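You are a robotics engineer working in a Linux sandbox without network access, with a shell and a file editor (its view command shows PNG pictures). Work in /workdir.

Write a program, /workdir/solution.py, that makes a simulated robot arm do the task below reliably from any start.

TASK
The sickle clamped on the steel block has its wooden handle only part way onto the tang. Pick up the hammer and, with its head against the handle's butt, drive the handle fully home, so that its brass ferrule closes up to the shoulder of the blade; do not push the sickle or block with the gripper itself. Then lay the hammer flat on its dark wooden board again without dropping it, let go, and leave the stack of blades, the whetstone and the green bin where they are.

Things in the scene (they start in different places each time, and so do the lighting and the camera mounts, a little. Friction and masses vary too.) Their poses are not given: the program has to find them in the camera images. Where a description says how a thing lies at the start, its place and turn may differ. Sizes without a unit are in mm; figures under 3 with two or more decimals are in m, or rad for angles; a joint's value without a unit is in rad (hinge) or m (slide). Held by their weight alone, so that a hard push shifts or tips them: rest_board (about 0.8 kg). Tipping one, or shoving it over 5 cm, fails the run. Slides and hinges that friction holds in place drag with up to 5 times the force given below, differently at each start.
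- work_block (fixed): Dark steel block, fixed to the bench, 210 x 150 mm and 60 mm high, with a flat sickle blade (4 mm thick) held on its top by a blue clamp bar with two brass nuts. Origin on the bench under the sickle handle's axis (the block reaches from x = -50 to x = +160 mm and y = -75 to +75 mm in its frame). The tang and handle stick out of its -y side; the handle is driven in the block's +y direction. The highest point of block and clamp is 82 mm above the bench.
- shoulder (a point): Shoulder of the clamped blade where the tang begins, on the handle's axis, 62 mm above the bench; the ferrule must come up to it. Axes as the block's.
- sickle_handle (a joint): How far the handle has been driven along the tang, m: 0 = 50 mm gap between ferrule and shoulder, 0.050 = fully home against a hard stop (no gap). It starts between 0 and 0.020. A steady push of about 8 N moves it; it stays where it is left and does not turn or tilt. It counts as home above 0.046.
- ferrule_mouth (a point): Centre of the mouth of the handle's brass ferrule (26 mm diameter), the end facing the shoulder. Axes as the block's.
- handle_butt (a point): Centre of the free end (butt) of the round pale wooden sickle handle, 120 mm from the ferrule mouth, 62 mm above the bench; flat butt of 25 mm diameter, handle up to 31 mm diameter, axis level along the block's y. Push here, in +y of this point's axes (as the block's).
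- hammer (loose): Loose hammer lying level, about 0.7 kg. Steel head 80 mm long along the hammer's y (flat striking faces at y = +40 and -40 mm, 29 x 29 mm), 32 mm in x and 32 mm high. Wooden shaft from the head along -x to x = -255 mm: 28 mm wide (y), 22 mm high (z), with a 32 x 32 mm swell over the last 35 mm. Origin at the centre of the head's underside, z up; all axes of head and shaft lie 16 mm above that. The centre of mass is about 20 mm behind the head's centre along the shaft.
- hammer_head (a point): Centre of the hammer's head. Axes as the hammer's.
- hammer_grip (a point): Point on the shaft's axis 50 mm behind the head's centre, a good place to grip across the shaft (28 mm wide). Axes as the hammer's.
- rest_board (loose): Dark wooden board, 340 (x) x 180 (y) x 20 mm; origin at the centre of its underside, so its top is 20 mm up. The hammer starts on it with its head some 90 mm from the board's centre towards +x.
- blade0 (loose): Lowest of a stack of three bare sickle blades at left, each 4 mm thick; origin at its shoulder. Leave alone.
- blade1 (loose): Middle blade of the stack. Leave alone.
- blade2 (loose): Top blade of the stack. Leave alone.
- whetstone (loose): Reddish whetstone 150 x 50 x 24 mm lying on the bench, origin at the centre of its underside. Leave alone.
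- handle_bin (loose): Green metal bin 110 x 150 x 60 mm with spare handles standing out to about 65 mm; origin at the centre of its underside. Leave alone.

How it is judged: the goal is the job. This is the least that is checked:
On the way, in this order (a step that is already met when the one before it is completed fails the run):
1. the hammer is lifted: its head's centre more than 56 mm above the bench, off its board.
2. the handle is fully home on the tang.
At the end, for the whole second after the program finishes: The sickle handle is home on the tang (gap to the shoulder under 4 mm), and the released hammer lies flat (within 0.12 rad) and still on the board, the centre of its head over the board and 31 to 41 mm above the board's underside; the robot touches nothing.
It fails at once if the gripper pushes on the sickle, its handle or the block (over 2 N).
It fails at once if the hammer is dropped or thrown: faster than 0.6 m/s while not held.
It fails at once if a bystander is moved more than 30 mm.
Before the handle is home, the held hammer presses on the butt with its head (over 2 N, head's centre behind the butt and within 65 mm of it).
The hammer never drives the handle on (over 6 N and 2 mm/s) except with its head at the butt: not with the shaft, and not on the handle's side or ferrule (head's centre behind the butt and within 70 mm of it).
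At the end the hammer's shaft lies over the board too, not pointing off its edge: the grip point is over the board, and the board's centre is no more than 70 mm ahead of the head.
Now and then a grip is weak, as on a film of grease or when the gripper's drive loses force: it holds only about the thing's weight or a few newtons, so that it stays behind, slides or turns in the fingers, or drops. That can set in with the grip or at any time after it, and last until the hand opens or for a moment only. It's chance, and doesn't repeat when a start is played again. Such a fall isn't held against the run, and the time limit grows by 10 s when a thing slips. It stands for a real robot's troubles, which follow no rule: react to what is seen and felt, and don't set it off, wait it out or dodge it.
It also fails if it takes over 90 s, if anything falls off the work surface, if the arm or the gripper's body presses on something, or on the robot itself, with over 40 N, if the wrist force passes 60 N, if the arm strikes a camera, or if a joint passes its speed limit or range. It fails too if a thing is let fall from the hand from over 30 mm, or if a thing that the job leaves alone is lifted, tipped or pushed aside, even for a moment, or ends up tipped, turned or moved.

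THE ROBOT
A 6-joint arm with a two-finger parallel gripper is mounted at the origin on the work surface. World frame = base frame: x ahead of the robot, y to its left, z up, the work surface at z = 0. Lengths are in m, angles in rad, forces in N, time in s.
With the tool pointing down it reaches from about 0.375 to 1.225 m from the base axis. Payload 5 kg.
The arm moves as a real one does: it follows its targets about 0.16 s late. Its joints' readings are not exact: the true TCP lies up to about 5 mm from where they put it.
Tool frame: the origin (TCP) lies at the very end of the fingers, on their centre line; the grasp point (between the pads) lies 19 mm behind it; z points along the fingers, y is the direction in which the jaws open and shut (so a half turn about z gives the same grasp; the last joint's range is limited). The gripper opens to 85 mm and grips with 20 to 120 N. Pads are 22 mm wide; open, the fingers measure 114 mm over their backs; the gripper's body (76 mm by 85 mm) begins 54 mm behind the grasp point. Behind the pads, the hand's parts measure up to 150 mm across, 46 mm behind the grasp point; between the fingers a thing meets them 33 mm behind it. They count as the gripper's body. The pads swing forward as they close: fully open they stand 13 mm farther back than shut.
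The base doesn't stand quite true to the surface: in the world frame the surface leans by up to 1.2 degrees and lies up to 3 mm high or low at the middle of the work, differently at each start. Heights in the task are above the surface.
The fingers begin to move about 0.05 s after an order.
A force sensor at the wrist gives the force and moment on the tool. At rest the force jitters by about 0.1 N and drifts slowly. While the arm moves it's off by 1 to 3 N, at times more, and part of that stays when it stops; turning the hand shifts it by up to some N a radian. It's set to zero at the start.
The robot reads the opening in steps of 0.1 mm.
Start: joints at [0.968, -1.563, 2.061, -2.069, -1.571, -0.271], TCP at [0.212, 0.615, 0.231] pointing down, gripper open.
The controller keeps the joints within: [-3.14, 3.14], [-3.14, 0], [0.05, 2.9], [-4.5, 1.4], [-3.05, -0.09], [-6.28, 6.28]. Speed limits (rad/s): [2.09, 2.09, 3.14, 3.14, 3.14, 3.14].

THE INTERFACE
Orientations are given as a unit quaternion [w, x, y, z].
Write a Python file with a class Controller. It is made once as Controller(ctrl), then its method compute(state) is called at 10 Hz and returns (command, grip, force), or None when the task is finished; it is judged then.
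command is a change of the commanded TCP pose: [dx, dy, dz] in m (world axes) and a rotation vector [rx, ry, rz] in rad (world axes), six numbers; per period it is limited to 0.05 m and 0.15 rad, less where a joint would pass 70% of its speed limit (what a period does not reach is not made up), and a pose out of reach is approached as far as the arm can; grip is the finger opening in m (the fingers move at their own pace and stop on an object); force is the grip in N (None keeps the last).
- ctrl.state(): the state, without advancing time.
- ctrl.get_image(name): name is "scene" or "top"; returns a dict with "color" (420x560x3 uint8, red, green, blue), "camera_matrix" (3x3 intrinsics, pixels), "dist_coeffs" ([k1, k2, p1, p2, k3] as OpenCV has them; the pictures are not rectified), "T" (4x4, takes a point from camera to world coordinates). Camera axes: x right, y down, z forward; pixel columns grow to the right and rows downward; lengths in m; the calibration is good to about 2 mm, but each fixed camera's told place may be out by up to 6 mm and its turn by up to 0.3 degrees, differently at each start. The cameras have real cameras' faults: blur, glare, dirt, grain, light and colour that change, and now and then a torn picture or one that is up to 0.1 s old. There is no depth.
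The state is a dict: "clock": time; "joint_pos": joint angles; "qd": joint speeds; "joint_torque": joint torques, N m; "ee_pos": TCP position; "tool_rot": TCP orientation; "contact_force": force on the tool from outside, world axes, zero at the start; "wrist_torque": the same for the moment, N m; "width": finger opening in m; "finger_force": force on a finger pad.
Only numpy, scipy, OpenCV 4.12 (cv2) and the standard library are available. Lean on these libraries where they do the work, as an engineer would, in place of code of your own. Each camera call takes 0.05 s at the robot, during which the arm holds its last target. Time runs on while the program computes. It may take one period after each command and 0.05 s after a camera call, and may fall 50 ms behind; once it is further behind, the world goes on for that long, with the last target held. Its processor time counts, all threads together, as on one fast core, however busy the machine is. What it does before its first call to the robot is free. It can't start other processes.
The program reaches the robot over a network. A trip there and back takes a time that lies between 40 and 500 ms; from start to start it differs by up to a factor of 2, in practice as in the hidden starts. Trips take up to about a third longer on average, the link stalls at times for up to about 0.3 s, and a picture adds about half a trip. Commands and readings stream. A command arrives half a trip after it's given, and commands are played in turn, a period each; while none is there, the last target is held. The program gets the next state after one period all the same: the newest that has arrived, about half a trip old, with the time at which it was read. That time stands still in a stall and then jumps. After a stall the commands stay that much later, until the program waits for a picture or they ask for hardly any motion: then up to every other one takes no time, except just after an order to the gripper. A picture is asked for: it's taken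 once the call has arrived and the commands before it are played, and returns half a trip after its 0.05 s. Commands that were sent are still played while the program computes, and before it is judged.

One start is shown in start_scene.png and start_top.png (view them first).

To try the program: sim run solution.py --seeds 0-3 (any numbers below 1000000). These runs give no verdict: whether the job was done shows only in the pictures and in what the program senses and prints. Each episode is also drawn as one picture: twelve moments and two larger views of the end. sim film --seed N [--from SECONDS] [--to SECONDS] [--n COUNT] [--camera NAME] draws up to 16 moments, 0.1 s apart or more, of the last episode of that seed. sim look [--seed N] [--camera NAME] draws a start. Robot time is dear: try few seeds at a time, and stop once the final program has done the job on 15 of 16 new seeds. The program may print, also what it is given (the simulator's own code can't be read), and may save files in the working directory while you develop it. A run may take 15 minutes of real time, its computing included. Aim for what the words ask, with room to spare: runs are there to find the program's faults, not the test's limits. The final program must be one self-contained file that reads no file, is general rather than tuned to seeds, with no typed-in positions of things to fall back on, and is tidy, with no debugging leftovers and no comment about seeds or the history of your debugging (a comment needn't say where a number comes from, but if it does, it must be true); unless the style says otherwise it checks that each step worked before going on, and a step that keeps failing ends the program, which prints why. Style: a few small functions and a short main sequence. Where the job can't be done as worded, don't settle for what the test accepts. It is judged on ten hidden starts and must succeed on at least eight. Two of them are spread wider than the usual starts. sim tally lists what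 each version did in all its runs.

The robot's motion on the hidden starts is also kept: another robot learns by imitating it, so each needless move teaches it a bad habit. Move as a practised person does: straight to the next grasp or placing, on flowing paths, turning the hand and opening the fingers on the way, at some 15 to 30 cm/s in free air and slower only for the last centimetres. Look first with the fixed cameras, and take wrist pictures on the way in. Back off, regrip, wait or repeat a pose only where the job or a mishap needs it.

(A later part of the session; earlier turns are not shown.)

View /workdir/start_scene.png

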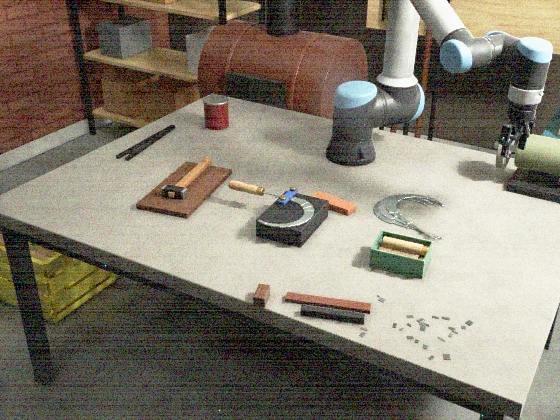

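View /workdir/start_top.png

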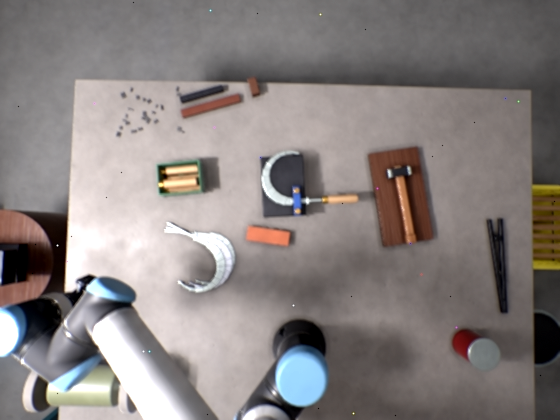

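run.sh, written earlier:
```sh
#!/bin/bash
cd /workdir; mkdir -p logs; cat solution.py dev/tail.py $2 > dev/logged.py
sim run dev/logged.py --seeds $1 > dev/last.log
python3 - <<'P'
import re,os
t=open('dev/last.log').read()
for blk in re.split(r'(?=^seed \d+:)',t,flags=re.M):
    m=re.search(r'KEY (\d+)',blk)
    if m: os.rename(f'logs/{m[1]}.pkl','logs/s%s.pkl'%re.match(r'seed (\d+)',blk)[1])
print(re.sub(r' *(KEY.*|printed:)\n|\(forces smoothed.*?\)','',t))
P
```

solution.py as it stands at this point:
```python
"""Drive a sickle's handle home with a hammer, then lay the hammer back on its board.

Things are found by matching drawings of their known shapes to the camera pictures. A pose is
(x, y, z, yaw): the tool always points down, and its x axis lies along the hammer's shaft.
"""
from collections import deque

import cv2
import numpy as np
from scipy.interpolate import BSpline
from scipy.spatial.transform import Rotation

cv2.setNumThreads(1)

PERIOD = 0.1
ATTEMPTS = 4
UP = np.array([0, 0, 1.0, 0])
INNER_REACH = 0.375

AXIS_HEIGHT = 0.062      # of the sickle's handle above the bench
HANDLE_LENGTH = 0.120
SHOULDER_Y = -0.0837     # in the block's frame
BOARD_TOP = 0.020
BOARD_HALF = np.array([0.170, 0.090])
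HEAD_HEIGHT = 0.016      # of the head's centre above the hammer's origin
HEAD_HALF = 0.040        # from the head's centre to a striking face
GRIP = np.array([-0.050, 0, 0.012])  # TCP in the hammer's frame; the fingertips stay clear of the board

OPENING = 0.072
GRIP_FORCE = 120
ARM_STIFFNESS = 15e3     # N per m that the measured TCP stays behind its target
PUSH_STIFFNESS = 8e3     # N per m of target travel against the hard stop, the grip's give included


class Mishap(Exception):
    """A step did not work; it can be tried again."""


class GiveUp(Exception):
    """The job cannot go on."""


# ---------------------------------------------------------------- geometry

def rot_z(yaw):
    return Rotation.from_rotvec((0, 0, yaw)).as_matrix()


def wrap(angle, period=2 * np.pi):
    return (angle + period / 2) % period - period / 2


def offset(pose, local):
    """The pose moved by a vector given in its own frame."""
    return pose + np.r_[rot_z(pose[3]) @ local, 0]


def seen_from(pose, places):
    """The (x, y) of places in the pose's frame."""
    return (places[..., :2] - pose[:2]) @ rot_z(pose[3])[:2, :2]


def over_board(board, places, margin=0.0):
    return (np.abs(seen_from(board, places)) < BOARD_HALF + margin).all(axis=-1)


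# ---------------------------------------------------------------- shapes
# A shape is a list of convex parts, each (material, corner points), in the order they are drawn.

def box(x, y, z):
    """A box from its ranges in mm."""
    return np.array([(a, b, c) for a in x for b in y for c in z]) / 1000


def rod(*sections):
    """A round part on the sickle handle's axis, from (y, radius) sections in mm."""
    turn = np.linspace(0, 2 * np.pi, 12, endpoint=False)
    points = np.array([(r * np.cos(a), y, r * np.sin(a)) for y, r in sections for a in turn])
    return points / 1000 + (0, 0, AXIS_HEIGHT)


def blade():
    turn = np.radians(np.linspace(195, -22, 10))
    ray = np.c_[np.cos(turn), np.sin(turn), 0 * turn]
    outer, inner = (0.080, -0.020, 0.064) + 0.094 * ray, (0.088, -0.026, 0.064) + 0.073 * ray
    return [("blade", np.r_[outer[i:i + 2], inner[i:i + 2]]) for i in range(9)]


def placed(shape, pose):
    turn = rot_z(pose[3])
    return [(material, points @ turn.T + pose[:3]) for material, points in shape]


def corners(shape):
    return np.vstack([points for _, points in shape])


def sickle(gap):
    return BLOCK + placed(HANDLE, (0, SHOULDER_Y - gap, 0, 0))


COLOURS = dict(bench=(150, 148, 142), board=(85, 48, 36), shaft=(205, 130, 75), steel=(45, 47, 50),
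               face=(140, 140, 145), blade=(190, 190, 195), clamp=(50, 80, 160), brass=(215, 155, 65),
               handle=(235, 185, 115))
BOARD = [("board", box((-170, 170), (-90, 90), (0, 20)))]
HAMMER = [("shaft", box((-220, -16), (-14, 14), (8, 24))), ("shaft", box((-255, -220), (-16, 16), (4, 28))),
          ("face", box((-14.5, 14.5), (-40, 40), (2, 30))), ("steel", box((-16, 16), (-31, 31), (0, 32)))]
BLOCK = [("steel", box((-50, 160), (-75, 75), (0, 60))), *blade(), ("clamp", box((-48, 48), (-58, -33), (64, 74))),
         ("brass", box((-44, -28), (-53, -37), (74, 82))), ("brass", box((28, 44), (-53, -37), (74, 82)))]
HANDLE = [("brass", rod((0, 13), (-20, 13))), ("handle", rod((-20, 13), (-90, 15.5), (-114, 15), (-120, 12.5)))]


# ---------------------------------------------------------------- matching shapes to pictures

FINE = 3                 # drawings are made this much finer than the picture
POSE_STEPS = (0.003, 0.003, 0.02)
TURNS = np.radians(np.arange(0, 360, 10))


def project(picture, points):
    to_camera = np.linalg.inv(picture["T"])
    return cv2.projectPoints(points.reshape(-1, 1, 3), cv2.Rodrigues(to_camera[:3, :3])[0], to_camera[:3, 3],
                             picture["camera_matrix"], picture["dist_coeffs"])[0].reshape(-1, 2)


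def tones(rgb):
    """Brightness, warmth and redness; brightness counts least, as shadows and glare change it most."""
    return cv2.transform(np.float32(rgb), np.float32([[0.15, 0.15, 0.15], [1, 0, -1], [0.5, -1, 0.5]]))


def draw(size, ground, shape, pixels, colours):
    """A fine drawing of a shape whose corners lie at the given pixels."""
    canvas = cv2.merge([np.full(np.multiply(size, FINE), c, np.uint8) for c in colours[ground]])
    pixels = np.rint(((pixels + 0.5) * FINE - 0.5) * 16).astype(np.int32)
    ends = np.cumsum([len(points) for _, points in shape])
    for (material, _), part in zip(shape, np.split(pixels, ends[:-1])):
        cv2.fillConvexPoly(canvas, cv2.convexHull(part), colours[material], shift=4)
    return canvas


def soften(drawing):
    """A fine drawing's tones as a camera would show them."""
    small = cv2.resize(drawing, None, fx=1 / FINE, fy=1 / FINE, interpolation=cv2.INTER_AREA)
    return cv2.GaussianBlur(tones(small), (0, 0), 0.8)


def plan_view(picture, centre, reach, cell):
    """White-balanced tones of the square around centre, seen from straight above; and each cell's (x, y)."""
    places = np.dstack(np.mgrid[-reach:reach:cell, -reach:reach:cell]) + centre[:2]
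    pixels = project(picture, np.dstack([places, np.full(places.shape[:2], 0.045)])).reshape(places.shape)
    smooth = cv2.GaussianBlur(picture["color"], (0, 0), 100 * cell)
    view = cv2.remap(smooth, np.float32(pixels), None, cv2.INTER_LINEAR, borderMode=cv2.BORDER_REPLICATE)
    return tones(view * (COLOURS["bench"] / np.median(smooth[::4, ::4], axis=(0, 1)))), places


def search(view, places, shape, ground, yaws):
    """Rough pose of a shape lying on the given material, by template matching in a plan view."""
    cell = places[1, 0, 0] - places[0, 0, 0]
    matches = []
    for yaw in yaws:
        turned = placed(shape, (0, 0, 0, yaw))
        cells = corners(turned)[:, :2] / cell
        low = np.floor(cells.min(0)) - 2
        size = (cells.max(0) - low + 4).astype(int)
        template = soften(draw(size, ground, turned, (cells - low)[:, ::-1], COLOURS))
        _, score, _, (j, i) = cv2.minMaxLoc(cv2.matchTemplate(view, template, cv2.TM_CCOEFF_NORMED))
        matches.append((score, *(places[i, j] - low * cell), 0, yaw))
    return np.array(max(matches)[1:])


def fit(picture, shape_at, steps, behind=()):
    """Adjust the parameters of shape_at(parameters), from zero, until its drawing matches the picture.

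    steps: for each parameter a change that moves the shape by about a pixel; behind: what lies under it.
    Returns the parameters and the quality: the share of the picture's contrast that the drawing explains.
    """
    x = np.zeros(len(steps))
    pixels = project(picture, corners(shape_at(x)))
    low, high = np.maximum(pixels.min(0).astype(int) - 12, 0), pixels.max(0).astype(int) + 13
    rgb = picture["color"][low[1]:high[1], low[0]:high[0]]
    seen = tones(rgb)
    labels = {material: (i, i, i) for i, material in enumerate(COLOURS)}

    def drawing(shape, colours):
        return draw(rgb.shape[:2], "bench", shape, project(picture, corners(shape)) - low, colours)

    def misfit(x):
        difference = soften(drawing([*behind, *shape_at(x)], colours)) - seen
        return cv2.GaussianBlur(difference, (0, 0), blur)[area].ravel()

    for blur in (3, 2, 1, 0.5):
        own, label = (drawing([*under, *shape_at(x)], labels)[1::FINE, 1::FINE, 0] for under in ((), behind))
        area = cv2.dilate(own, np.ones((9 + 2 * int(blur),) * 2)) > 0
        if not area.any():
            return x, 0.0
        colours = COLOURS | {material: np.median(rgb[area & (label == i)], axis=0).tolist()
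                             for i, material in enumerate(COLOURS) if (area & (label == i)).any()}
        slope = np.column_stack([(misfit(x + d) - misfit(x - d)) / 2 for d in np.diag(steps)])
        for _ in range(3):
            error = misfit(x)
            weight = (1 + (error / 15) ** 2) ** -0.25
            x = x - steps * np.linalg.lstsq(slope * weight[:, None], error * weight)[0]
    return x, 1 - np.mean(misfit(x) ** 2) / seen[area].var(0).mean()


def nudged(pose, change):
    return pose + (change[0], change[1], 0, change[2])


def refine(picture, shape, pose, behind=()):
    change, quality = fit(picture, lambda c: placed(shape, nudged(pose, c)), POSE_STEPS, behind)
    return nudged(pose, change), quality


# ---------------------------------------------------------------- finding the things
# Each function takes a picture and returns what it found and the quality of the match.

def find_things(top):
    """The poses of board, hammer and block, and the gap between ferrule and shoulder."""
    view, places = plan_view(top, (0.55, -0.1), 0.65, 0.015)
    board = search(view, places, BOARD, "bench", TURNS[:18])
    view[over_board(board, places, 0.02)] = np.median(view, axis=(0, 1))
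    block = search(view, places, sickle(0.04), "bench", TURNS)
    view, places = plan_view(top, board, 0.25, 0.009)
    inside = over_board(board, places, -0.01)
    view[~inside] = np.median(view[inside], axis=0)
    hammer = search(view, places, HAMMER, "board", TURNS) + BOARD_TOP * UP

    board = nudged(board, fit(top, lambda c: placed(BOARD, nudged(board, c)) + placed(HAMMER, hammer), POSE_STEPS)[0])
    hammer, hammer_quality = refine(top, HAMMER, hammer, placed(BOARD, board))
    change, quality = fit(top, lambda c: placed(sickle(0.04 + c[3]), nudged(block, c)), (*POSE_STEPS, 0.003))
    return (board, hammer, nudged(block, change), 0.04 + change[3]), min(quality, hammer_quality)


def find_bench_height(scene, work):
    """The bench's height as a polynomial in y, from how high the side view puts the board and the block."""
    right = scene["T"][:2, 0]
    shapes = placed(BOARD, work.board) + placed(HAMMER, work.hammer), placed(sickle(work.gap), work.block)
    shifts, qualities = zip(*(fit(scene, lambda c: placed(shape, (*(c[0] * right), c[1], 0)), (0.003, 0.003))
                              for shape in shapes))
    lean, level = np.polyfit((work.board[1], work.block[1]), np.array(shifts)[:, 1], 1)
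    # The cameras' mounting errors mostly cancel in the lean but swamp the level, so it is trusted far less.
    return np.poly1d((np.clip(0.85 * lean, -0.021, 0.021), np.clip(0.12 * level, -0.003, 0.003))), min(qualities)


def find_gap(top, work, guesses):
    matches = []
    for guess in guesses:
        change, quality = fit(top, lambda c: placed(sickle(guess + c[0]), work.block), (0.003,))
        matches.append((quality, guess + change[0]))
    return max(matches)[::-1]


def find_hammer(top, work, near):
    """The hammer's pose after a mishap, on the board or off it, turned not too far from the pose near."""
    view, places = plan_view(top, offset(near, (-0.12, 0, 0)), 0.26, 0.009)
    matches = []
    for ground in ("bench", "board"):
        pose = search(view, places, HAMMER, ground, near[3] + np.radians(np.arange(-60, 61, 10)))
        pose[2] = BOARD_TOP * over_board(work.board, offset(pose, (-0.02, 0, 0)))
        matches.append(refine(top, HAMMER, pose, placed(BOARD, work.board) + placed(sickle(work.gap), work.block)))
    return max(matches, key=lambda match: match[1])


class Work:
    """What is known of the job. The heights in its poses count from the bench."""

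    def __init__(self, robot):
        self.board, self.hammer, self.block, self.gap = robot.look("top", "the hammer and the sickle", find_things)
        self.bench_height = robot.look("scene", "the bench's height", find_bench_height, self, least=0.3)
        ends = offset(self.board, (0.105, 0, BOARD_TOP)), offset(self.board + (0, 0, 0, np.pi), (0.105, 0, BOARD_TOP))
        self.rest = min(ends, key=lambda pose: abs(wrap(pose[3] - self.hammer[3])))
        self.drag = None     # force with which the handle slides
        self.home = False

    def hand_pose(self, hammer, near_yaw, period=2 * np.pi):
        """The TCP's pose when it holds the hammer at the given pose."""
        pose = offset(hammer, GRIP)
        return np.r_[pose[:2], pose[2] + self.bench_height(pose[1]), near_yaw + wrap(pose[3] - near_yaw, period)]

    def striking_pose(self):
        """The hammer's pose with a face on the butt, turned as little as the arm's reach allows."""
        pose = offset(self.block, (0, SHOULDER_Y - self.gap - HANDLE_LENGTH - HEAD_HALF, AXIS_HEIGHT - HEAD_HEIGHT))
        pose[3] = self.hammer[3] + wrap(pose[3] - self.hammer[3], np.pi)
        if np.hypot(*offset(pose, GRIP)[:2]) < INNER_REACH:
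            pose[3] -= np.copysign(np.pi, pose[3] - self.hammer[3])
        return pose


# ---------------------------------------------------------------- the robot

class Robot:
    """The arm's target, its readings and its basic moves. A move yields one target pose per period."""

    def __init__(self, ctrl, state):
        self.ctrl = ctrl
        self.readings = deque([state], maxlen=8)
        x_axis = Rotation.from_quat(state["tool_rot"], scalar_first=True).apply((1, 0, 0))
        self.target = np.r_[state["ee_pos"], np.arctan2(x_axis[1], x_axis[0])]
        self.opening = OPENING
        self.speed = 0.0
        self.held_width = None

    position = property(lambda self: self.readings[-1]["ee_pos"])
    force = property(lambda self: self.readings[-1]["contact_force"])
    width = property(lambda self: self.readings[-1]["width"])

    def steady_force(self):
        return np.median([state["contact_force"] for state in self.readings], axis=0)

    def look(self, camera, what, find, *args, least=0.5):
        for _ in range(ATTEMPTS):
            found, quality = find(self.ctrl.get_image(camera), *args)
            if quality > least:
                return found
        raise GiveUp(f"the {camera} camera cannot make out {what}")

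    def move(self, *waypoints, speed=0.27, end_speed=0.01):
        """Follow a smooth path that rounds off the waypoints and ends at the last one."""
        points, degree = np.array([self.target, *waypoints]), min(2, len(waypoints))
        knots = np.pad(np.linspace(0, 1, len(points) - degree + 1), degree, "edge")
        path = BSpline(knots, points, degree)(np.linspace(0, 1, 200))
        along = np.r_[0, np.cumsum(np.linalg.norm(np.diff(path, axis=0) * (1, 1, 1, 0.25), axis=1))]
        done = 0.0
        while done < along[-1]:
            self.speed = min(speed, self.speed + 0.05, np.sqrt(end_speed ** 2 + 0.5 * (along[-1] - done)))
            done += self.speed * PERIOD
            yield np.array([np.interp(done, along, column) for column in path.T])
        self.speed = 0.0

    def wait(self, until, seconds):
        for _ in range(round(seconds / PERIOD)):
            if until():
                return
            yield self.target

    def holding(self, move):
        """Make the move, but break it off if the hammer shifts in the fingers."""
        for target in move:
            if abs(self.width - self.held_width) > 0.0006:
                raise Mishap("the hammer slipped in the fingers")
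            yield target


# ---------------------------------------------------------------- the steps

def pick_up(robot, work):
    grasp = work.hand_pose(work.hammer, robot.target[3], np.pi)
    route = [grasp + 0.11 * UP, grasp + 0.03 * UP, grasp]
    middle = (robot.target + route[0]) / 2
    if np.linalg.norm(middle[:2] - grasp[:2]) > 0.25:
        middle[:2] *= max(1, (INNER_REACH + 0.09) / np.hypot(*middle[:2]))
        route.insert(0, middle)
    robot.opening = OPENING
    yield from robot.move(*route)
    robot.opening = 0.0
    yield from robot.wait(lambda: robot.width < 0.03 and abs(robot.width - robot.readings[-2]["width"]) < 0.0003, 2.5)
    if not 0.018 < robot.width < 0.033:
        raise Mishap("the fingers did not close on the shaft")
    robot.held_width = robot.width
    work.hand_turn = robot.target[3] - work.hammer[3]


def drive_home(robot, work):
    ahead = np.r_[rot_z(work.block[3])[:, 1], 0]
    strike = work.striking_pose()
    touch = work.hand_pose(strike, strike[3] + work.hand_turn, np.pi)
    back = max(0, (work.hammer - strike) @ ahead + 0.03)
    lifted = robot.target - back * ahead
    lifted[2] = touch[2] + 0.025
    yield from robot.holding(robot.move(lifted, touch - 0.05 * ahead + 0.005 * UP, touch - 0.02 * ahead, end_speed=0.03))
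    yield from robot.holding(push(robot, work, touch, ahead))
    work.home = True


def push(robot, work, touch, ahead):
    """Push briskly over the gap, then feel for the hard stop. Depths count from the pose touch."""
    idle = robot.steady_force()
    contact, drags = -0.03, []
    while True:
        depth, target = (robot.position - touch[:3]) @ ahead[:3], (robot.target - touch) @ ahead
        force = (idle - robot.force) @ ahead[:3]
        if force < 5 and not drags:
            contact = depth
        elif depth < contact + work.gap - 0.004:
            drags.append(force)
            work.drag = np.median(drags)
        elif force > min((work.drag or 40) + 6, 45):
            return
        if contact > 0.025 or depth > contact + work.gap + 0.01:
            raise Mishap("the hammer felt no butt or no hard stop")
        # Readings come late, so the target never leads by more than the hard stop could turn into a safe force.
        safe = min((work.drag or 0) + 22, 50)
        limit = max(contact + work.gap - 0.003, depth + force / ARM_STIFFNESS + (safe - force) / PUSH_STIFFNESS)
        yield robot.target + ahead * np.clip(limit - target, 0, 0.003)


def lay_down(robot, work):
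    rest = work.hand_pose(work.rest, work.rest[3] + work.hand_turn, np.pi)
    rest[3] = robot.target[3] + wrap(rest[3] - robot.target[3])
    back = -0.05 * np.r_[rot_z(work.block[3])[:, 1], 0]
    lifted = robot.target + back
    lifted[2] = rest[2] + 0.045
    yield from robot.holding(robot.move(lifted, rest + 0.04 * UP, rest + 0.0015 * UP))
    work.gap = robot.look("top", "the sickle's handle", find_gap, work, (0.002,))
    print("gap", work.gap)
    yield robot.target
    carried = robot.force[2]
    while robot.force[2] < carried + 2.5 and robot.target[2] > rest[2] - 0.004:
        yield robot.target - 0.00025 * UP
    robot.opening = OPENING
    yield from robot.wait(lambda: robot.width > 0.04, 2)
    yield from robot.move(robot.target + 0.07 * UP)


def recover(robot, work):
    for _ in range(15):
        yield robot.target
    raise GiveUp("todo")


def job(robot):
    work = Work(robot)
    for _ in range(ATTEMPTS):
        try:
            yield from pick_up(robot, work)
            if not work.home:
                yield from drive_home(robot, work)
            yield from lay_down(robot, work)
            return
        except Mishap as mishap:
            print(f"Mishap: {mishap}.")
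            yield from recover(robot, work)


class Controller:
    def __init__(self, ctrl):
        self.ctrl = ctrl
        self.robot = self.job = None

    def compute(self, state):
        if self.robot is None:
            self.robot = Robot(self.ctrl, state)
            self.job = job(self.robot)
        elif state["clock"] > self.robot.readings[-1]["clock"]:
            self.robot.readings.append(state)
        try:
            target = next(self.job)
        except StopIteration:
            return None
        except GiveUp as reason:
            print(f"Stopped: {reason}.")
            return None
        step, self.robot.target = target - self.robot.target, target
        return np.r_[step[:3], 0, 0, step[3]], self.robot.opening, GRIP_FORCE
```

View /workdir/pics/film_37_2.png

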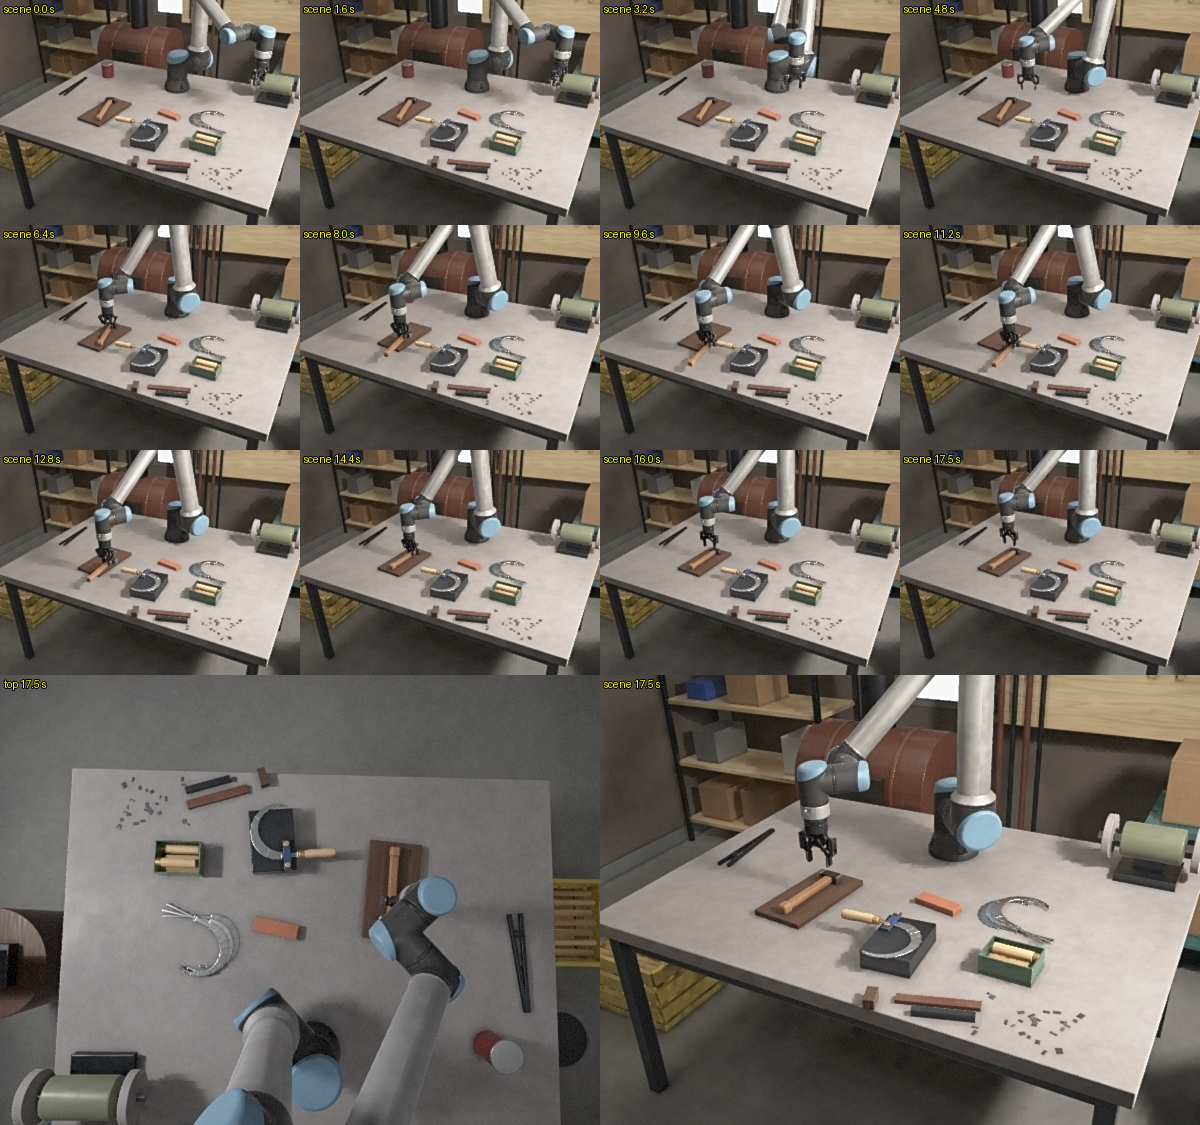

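```bash
cd /workdir; python3 - <<'E'
t=open('solution.py').read()
a=t.index('class Work:');b=t.index('class Controller:')
t=t[:a]+'''class Work:
    """What is known of the job. The heights in its poses count from the bench."""

    def __init__(self, robot):
        self.board, self.hammer, self.block, self.gap = robot.look("top", "the hammer and the sickle", find_things)
        self.bench_height = robot.look("scene", "the bench's height", find_bench_height, self, least=0.3)
        self.ahead = np.r_[rot_z(self.block[3])[:, 1], 0]    # the way the handle is driven
        self.hammer = self.unwound(self.hammer)
        turn = self.hammer[3] + wrap(self.board[3] - self.hammer[3], np.pi)
        self.rest = self.unwound(offset(np.r_[self.board[:3], turn], (0.105, 0, BOARD_TOP)))
        self.hold = np.zeros(4)  # how the present grasp differs from GRIP in height and yaw
        self.drag = 0.0          # force with which the handle slides, once felt
        self.home = False

    def unwound(self, hammer):
        """The same pose, its yaw such that a turn between two of them never swings the shaft over the sickle."""
        middle = self.block[3] + np.pi / 2
        return np.r_[hammer[:3], middle + wrap(hammer[3] - middle)]

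    def hand_pose(self, hammer):
        """The TCP's pose when it holds the hammer at the given pose."""
        pose = offset(hammer, GRIP) + self.hold
        return pose + self.bench_height(pose[1]) * UP

    def striking_pose(self):
        """The hammer's pose with a face on the butt, turned as little as the arm's reach allows."""
        pose = offset(self.block, (0, SHOULDER_Y - self.gap - HANDLE_LENGTH - HEAD_HALF, AXIS_HEIGHT - HEAD_HEIGHT))
        return min(pose, pose + (0, 0, 0, np.pi),
                   key=lambda p: (np.hypot(*offset(p, GRIP)[:2]) < INNER_REACH, abs(p[3] - self.hammer[3])))

    def hammer_on_board(self):
        """Whether head and shaft lie well within the board."""
        points = np.array([offset(self.hammer, p) for p in ((0, -0.04, 0), (0, 0.04, 0), (-0.22, 0, 0))])
        return over_board(self.board, points).all()


# ---------------------------------------------------------------- the robot

class Robot:
    """The arm's orders, its readings and its basic moves. A move yields one target pose per period."""

    def __init__(self, ctrl, state):
        self.ctrl = ctrl
        self.readings = deque([state], maxlen=8)
        x_axis = Rotation.from_quat(state["tool_rot"], scalar_first=True).apply((1, 0, 0))
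        self.target = np.r_[state["ee_pos"], np.arctan2(x_axis[1], x_axis[0])]
        self.opening, self.squeeze = OPENING, FIRM
        self.held_width = None

    position = property(lambda self: self.readings[-1]["ee_pos"])
    force = property(lambda self: self.readings[-1]["contact_force"])
    width = property(lambda self: self.readings[-1]["width"])

    def steady_force(self):
        return np.median([state["contact_force"] for state in self.readings], axis=0)

    def look(self, camera, what, find, *args, least=0.5):
        for _ in range(ATTEMPTS):
            found, quality = find(self.ctrl.get_image(camera), *args)
            if quality > least:
                return found
        raise GiveUp(f"the {camera} camera cannot make out {what}")

    def move(self, *waypoints, top_speed=0.27, end_speed=0.01):
        """Follow a smooth path that rounds off the waypoints and ends at the last one."""
        points, degree = np.array([self.target, *waypoints]), min(2, len(waypoints))
        knots = np.pad(np.linspace(0, 1, len(points) - degree + 1), degree, "edge")
        path = BSpline(knots, points, degree)(np.linspace(0, 1, 200))
        along = np.r_[0, np.cumsum(np.linalg.norm(np.diff(path, axis=0) * (1, 1, 1, 0.2), axis=1))]
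        done = speed = 0.0
        while done < along[-1]:
            speed = min(top_speed, speed + 0.05, end_speed + 3 * (along[-1] - done))
            done += speed * PERIOD
            yield np.array([np.interp(done, along, column) for column in path.T])

    def wait(self, seconds, until=lambda: False):
        for _ in range(round(seconds / PERIOD)):
            if until():
                return
            yield self.target

    def lower(self, floor, press):
        """Creep down until the upward force passes press, or else to the height floor; return whether it did."""
        for _ in range(150):
            if self.force[2] > press or self.position[2] < floor:
                break
            yield self.target - UP * np.clip(0.3 * (self.target[2] - self.position[2] + 0.0025), 0, 0.0005)
        return self.force[2] > press

    def holding(self, move):
        """Make the move, but break it off if the hammer shifts in the fingers."""
        for target in move:
            if abs(self.width - self.held_width) > 0.0006:
                raise Mishap("the hammer slipped in the fingers")
            yield target

    def let_go(self):
        self.opening = OPENING
        yield from self.wait(3, until=lambda: self.width > 0.033)
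        if self.width <= 0.033:
            raise GiveUp("the fingers do not open")


# ---------------------------------------------------------------- the steps

def pick_up(robot, work):
    fingers = np.array([offset(work.hammer, GRIP + (0, side, 0)) for side in (-0.05, 0.05)])
    beside_board = work.hammer[2] == 0 and over_board(work.board, fingers, 0.015).any()
    turn = robot.target[3] - work.hammer[3]
    work.hold = np.array([0, 0, 0.006 * beside_board, turn - wrap(turn, np.pi)])
    grasp = work.hand_pose(work.hammer)
    route = [grasp + 0.11 * UP, grasp + 0.03 * UP, grasp]
    middle = (robot.target + route[0]) / 2
    if np.linalg.norm(middle[:2] - grasp[:2]) > 0.25:
        middle[:2] *= max(1, (INNER_REACH + 0.09) / np.hypot(*middle[:2]))
        route.insert(0, middle)
    robot.opening, robot.squeeze = 0.085 if beside_board else OPENING, FIRM
    yield from robot.move(*route)
    robot.opening = 0.0
    yield from robot.wait(2.5, until=lambda: robot.width < 0.03 and robot.readings[-2]["width"] - robot.width < 0.0003)
    if not 0.018 < robot.width < 0.033:
        raise Mishap("the fingers did not close on the shaft")
    robot.held_width = robot.width


def clear_of_butt(robot, work):
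    """The present target, drawn back as far as it takes for the hammer to rise past the butt."""
    touch = work.hand_pose(work.striking_pose())
    head = offset(robot.target - work.hold, -GRIP)
    pose = robot.target - work.ahead * max(0, (head - work.striking_pose()) @ work.ahead + 0.035)
    return np.r_[pose[:2], touch[2] + 0.02, pose[3]]


def drive_home(robot, work):
    touch = work.hand_pose(work.striking_pose())
    yield from robot.holding(robot.move(clear_of_butt(robot, work), touch - 0.05 * work.ahead + 0.005 * UP,
                                        touch - 0.02 * work.ahead, end_speed=0.03))
    yield from robot.holding(push(robot, work, touch))
    work.gap, work.home = 0.0, True


def push(robot, work, touch):
    """Push briskly over the gap, then feel for the hard stop. Depths count from the pose touch."""
    idle = robot.steady_force()
    contact, drags = -0.02, []
    for _ in range(250):
        depth, target = (robot.position - touch[:3]) @ work.ahead[:3], (robot.target - touch) @ work.ahead
        force = (idle - robot.force) @ work.ahead[:3]
        if force < 5 and not drags:
            contact = depth
        elif depth < contact + work.gap - 0.004:
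            drags.append(force)
            work.drag = np.median(drags)
        elif force > min(work.drag + 6, 45):
            return
        if contact > 0.025 or depth > contact + work.gap + 0.01 or force > 48:
            break
        # Readings come late, so near the stop the target leads by no more than would give a safe force.
        safe = min(work.drag + 24, 50)
        limit = max(contact + work.gap - 0.002, depth + force / ARM_STIFFNESS + (safe - force) / PUSH_STIFFNESS)
        yield robot.target + work.ahead * np.clip(0.3 * (limit - target), 0, 0.003)
    raise Mishap("the hammer did not feel the handle slide up to its stop")


def lay_down(robot, work):
    rest = work.hand_pose(work.rest)
    doubt = 0.002 if work.hammer_on_board() else 0.012    # the board's height is exact only if it was picked from it
    yield from robot.holding(robot.move(clear_of_butt(robot, work), rest + 0.045 * UP, rest + doubt * UP))
    carried = robot.steady_force()[2]
    work.gap = robot.look("top", "the sickle's handle", find_gap, work, (0.002,))
    print("gap", work.gap)
    if work.gap > 0.004:
        work.home = False
        raise Mishap("the ferrule is not up to the shoulder")
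    yield from robot.holding(robot.lower(rest[2] - doubt - 0.003, carried + 3))
    if robot.force[2] < carried + 2:
        raise Mishap("the board did not take the hammer's weight")
    yield from robot.let_go()
    yield from robot.move(robot.target + 0.07 * UP, end_speed=0.05)


def recover(robot, work):
    """Put the hammer down if it is still in the hand, move the arm out of the picture and look again."""
    yield from robot.move(robot.target - 0.01 * work.ahead * (robot.force @ work.ahead[:3] < -5))
    yield from robot.wait(0.6)
    near = offset(robot.target - work.hold, -GRIP)
    if 0.015 < robot.width < 0.04 and robot.held_width:
        near, rest = work.rest, work.hand_pose(work.rest)
        if np.linalg.norm((robot.target - rest)[:2]) > 0.02:
            yield from robot.move(clear_of_butt(robot, work) + 0.02 * UP, rest + 0.06 * UP, top_speed=0.15)
        robot.squeeze = GENTLE
        yield from robot.move(np.r_[rest[:2], min(robot.target[2], rest[2] + 0.016), rest[3]], top_speed=0.04)
        yield from robot.lower(rest[2] + 0.001, 12)
    robot.held_width = None
    yield from robot.let_go()
    above = np.r_[robot.target[:2], 0.17, robot.target[3]]
    yield from robot.move(above, np.r_[rot_z(-0.35) @ above[:3], above[3]], end_speed=0.05)
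    yield from robot.wait(0.2)
    work.gap = robot.look("top", "the sickle's handle", find_gap, work, (0.002, 0.02, 0.04))
    work.hammer = work.unwound(robot.look("top", "the hammer", find_hammer, work, near))
    work.home = work.gap < (0.004 if work.home else 0.001)
    print(work.gap, work.hammer)


def job(robot):
    work = Work(robot)
    for _ in range(ATTEMPTS):
        try:
            yield from pick_up(robot, work)
            if not work.home:
                yield from drive_home(robot, work)
            yield from lay_down(robot, work)
            return
        except Mishap as mishap:
            print(f"At {robot.readings[-1]['clock']:.1f} s {mishap}.")
            yield from recover(robot, work)
            if work.home and work.hammer_on_board():
                return
    raise GiveUp(f"{ATTEMPTS} attempts failed")


'''+t[b:]
t=t.replace('GRIP_FORCE = 120\n','FIRM, GENTLE = 120, 40    # grip forces\n').replace('self.robot.opening, GRIP_FORCE','self.robot.opening, self.robot.squeeze')
t=t.replace('return (board, hammer, nudged(block, change), 0.04','return (board, hammer, nudged(block, change), 0.04')
open('solution.py','w').write(t)
E
dev/run.sh 4-11
```

```text
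seed 4: ran (18.77 s, 0.37 s of it while the program computed)
  peaks : {'wrist_N': 30.86, 'joint_speed': 0.32}
    gap -0.0024678277717903267
seed 5: ran (4.6 s, 1.52 s of it while the program computed)
  peaks : {'wrist_N': 0.03, 'joint_speed': 0.0}
    Stopped: the top camera cannot make out the hammer and the sickle.
seed 6: ran (16.94 s, 0.4 s of it while the program computed)
  peaks : {'wrist_N': 31.91, 'joint_speed': 0.28}
    gap 0.002061416843702318
seed 7: ran (20.52 s, 0.38 s of it while the program computed)
  peaks : {'wrist_N': 31.09, 'joint_speed': 0.3}
    gap -0.0009117555163684291
seed 8: ran (16.47 s, 0.38 s of it while the program computed)
  peaks : {'wrist_N': 27.99, 'joint_speed': 0.28}
    gap -0.00026653644337784567
seed 9: ran (17.87 s, 0.4 s of it while the program computed)
  peaks : {'wrist_N': 29.38, 'joint_speed': 0.31}
    gap 0.0006481904247775674
seed 10: ran (16.66 s, 0.41 s of it while the program computed)
  peaks : {'wrist_N': 30.54, 'joint_speed': 0.28}
    gap -0.00027047945652157067
seed 11: stopped at 28.67 s: the force at the wrist passed 60 N (28.67 s, 0.53 s of it while the program computed)
  peaks : {'wrist_N': 60.04, 'joint_speed': 0.3}
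    gap 0.005254511164501312
    At 14.3 s the ferrule is not up to the shoulder.
    0.013526896595954897 [ 0.55774902 -0.24705711  0.02        0.15879727]
seed 4 drawn, picture: /workdir/pics/film_45_4.png
seed 6 drawn, picture: /workdir/pics/film_45_6.png
seed 7 drawn, picture: /workdir/pics/film_45_7.png
seed 8 drawn, picture: /workdir/pics/film_45_8.png
seed 9 drawn, picture: /workdir/pics/film_45_9.png
seed 10 drawn, picture: /workdir/pics/film_45_10.png
seed 11 drawn, picture: /workdir/pics/film_45_11.png
8 run
```

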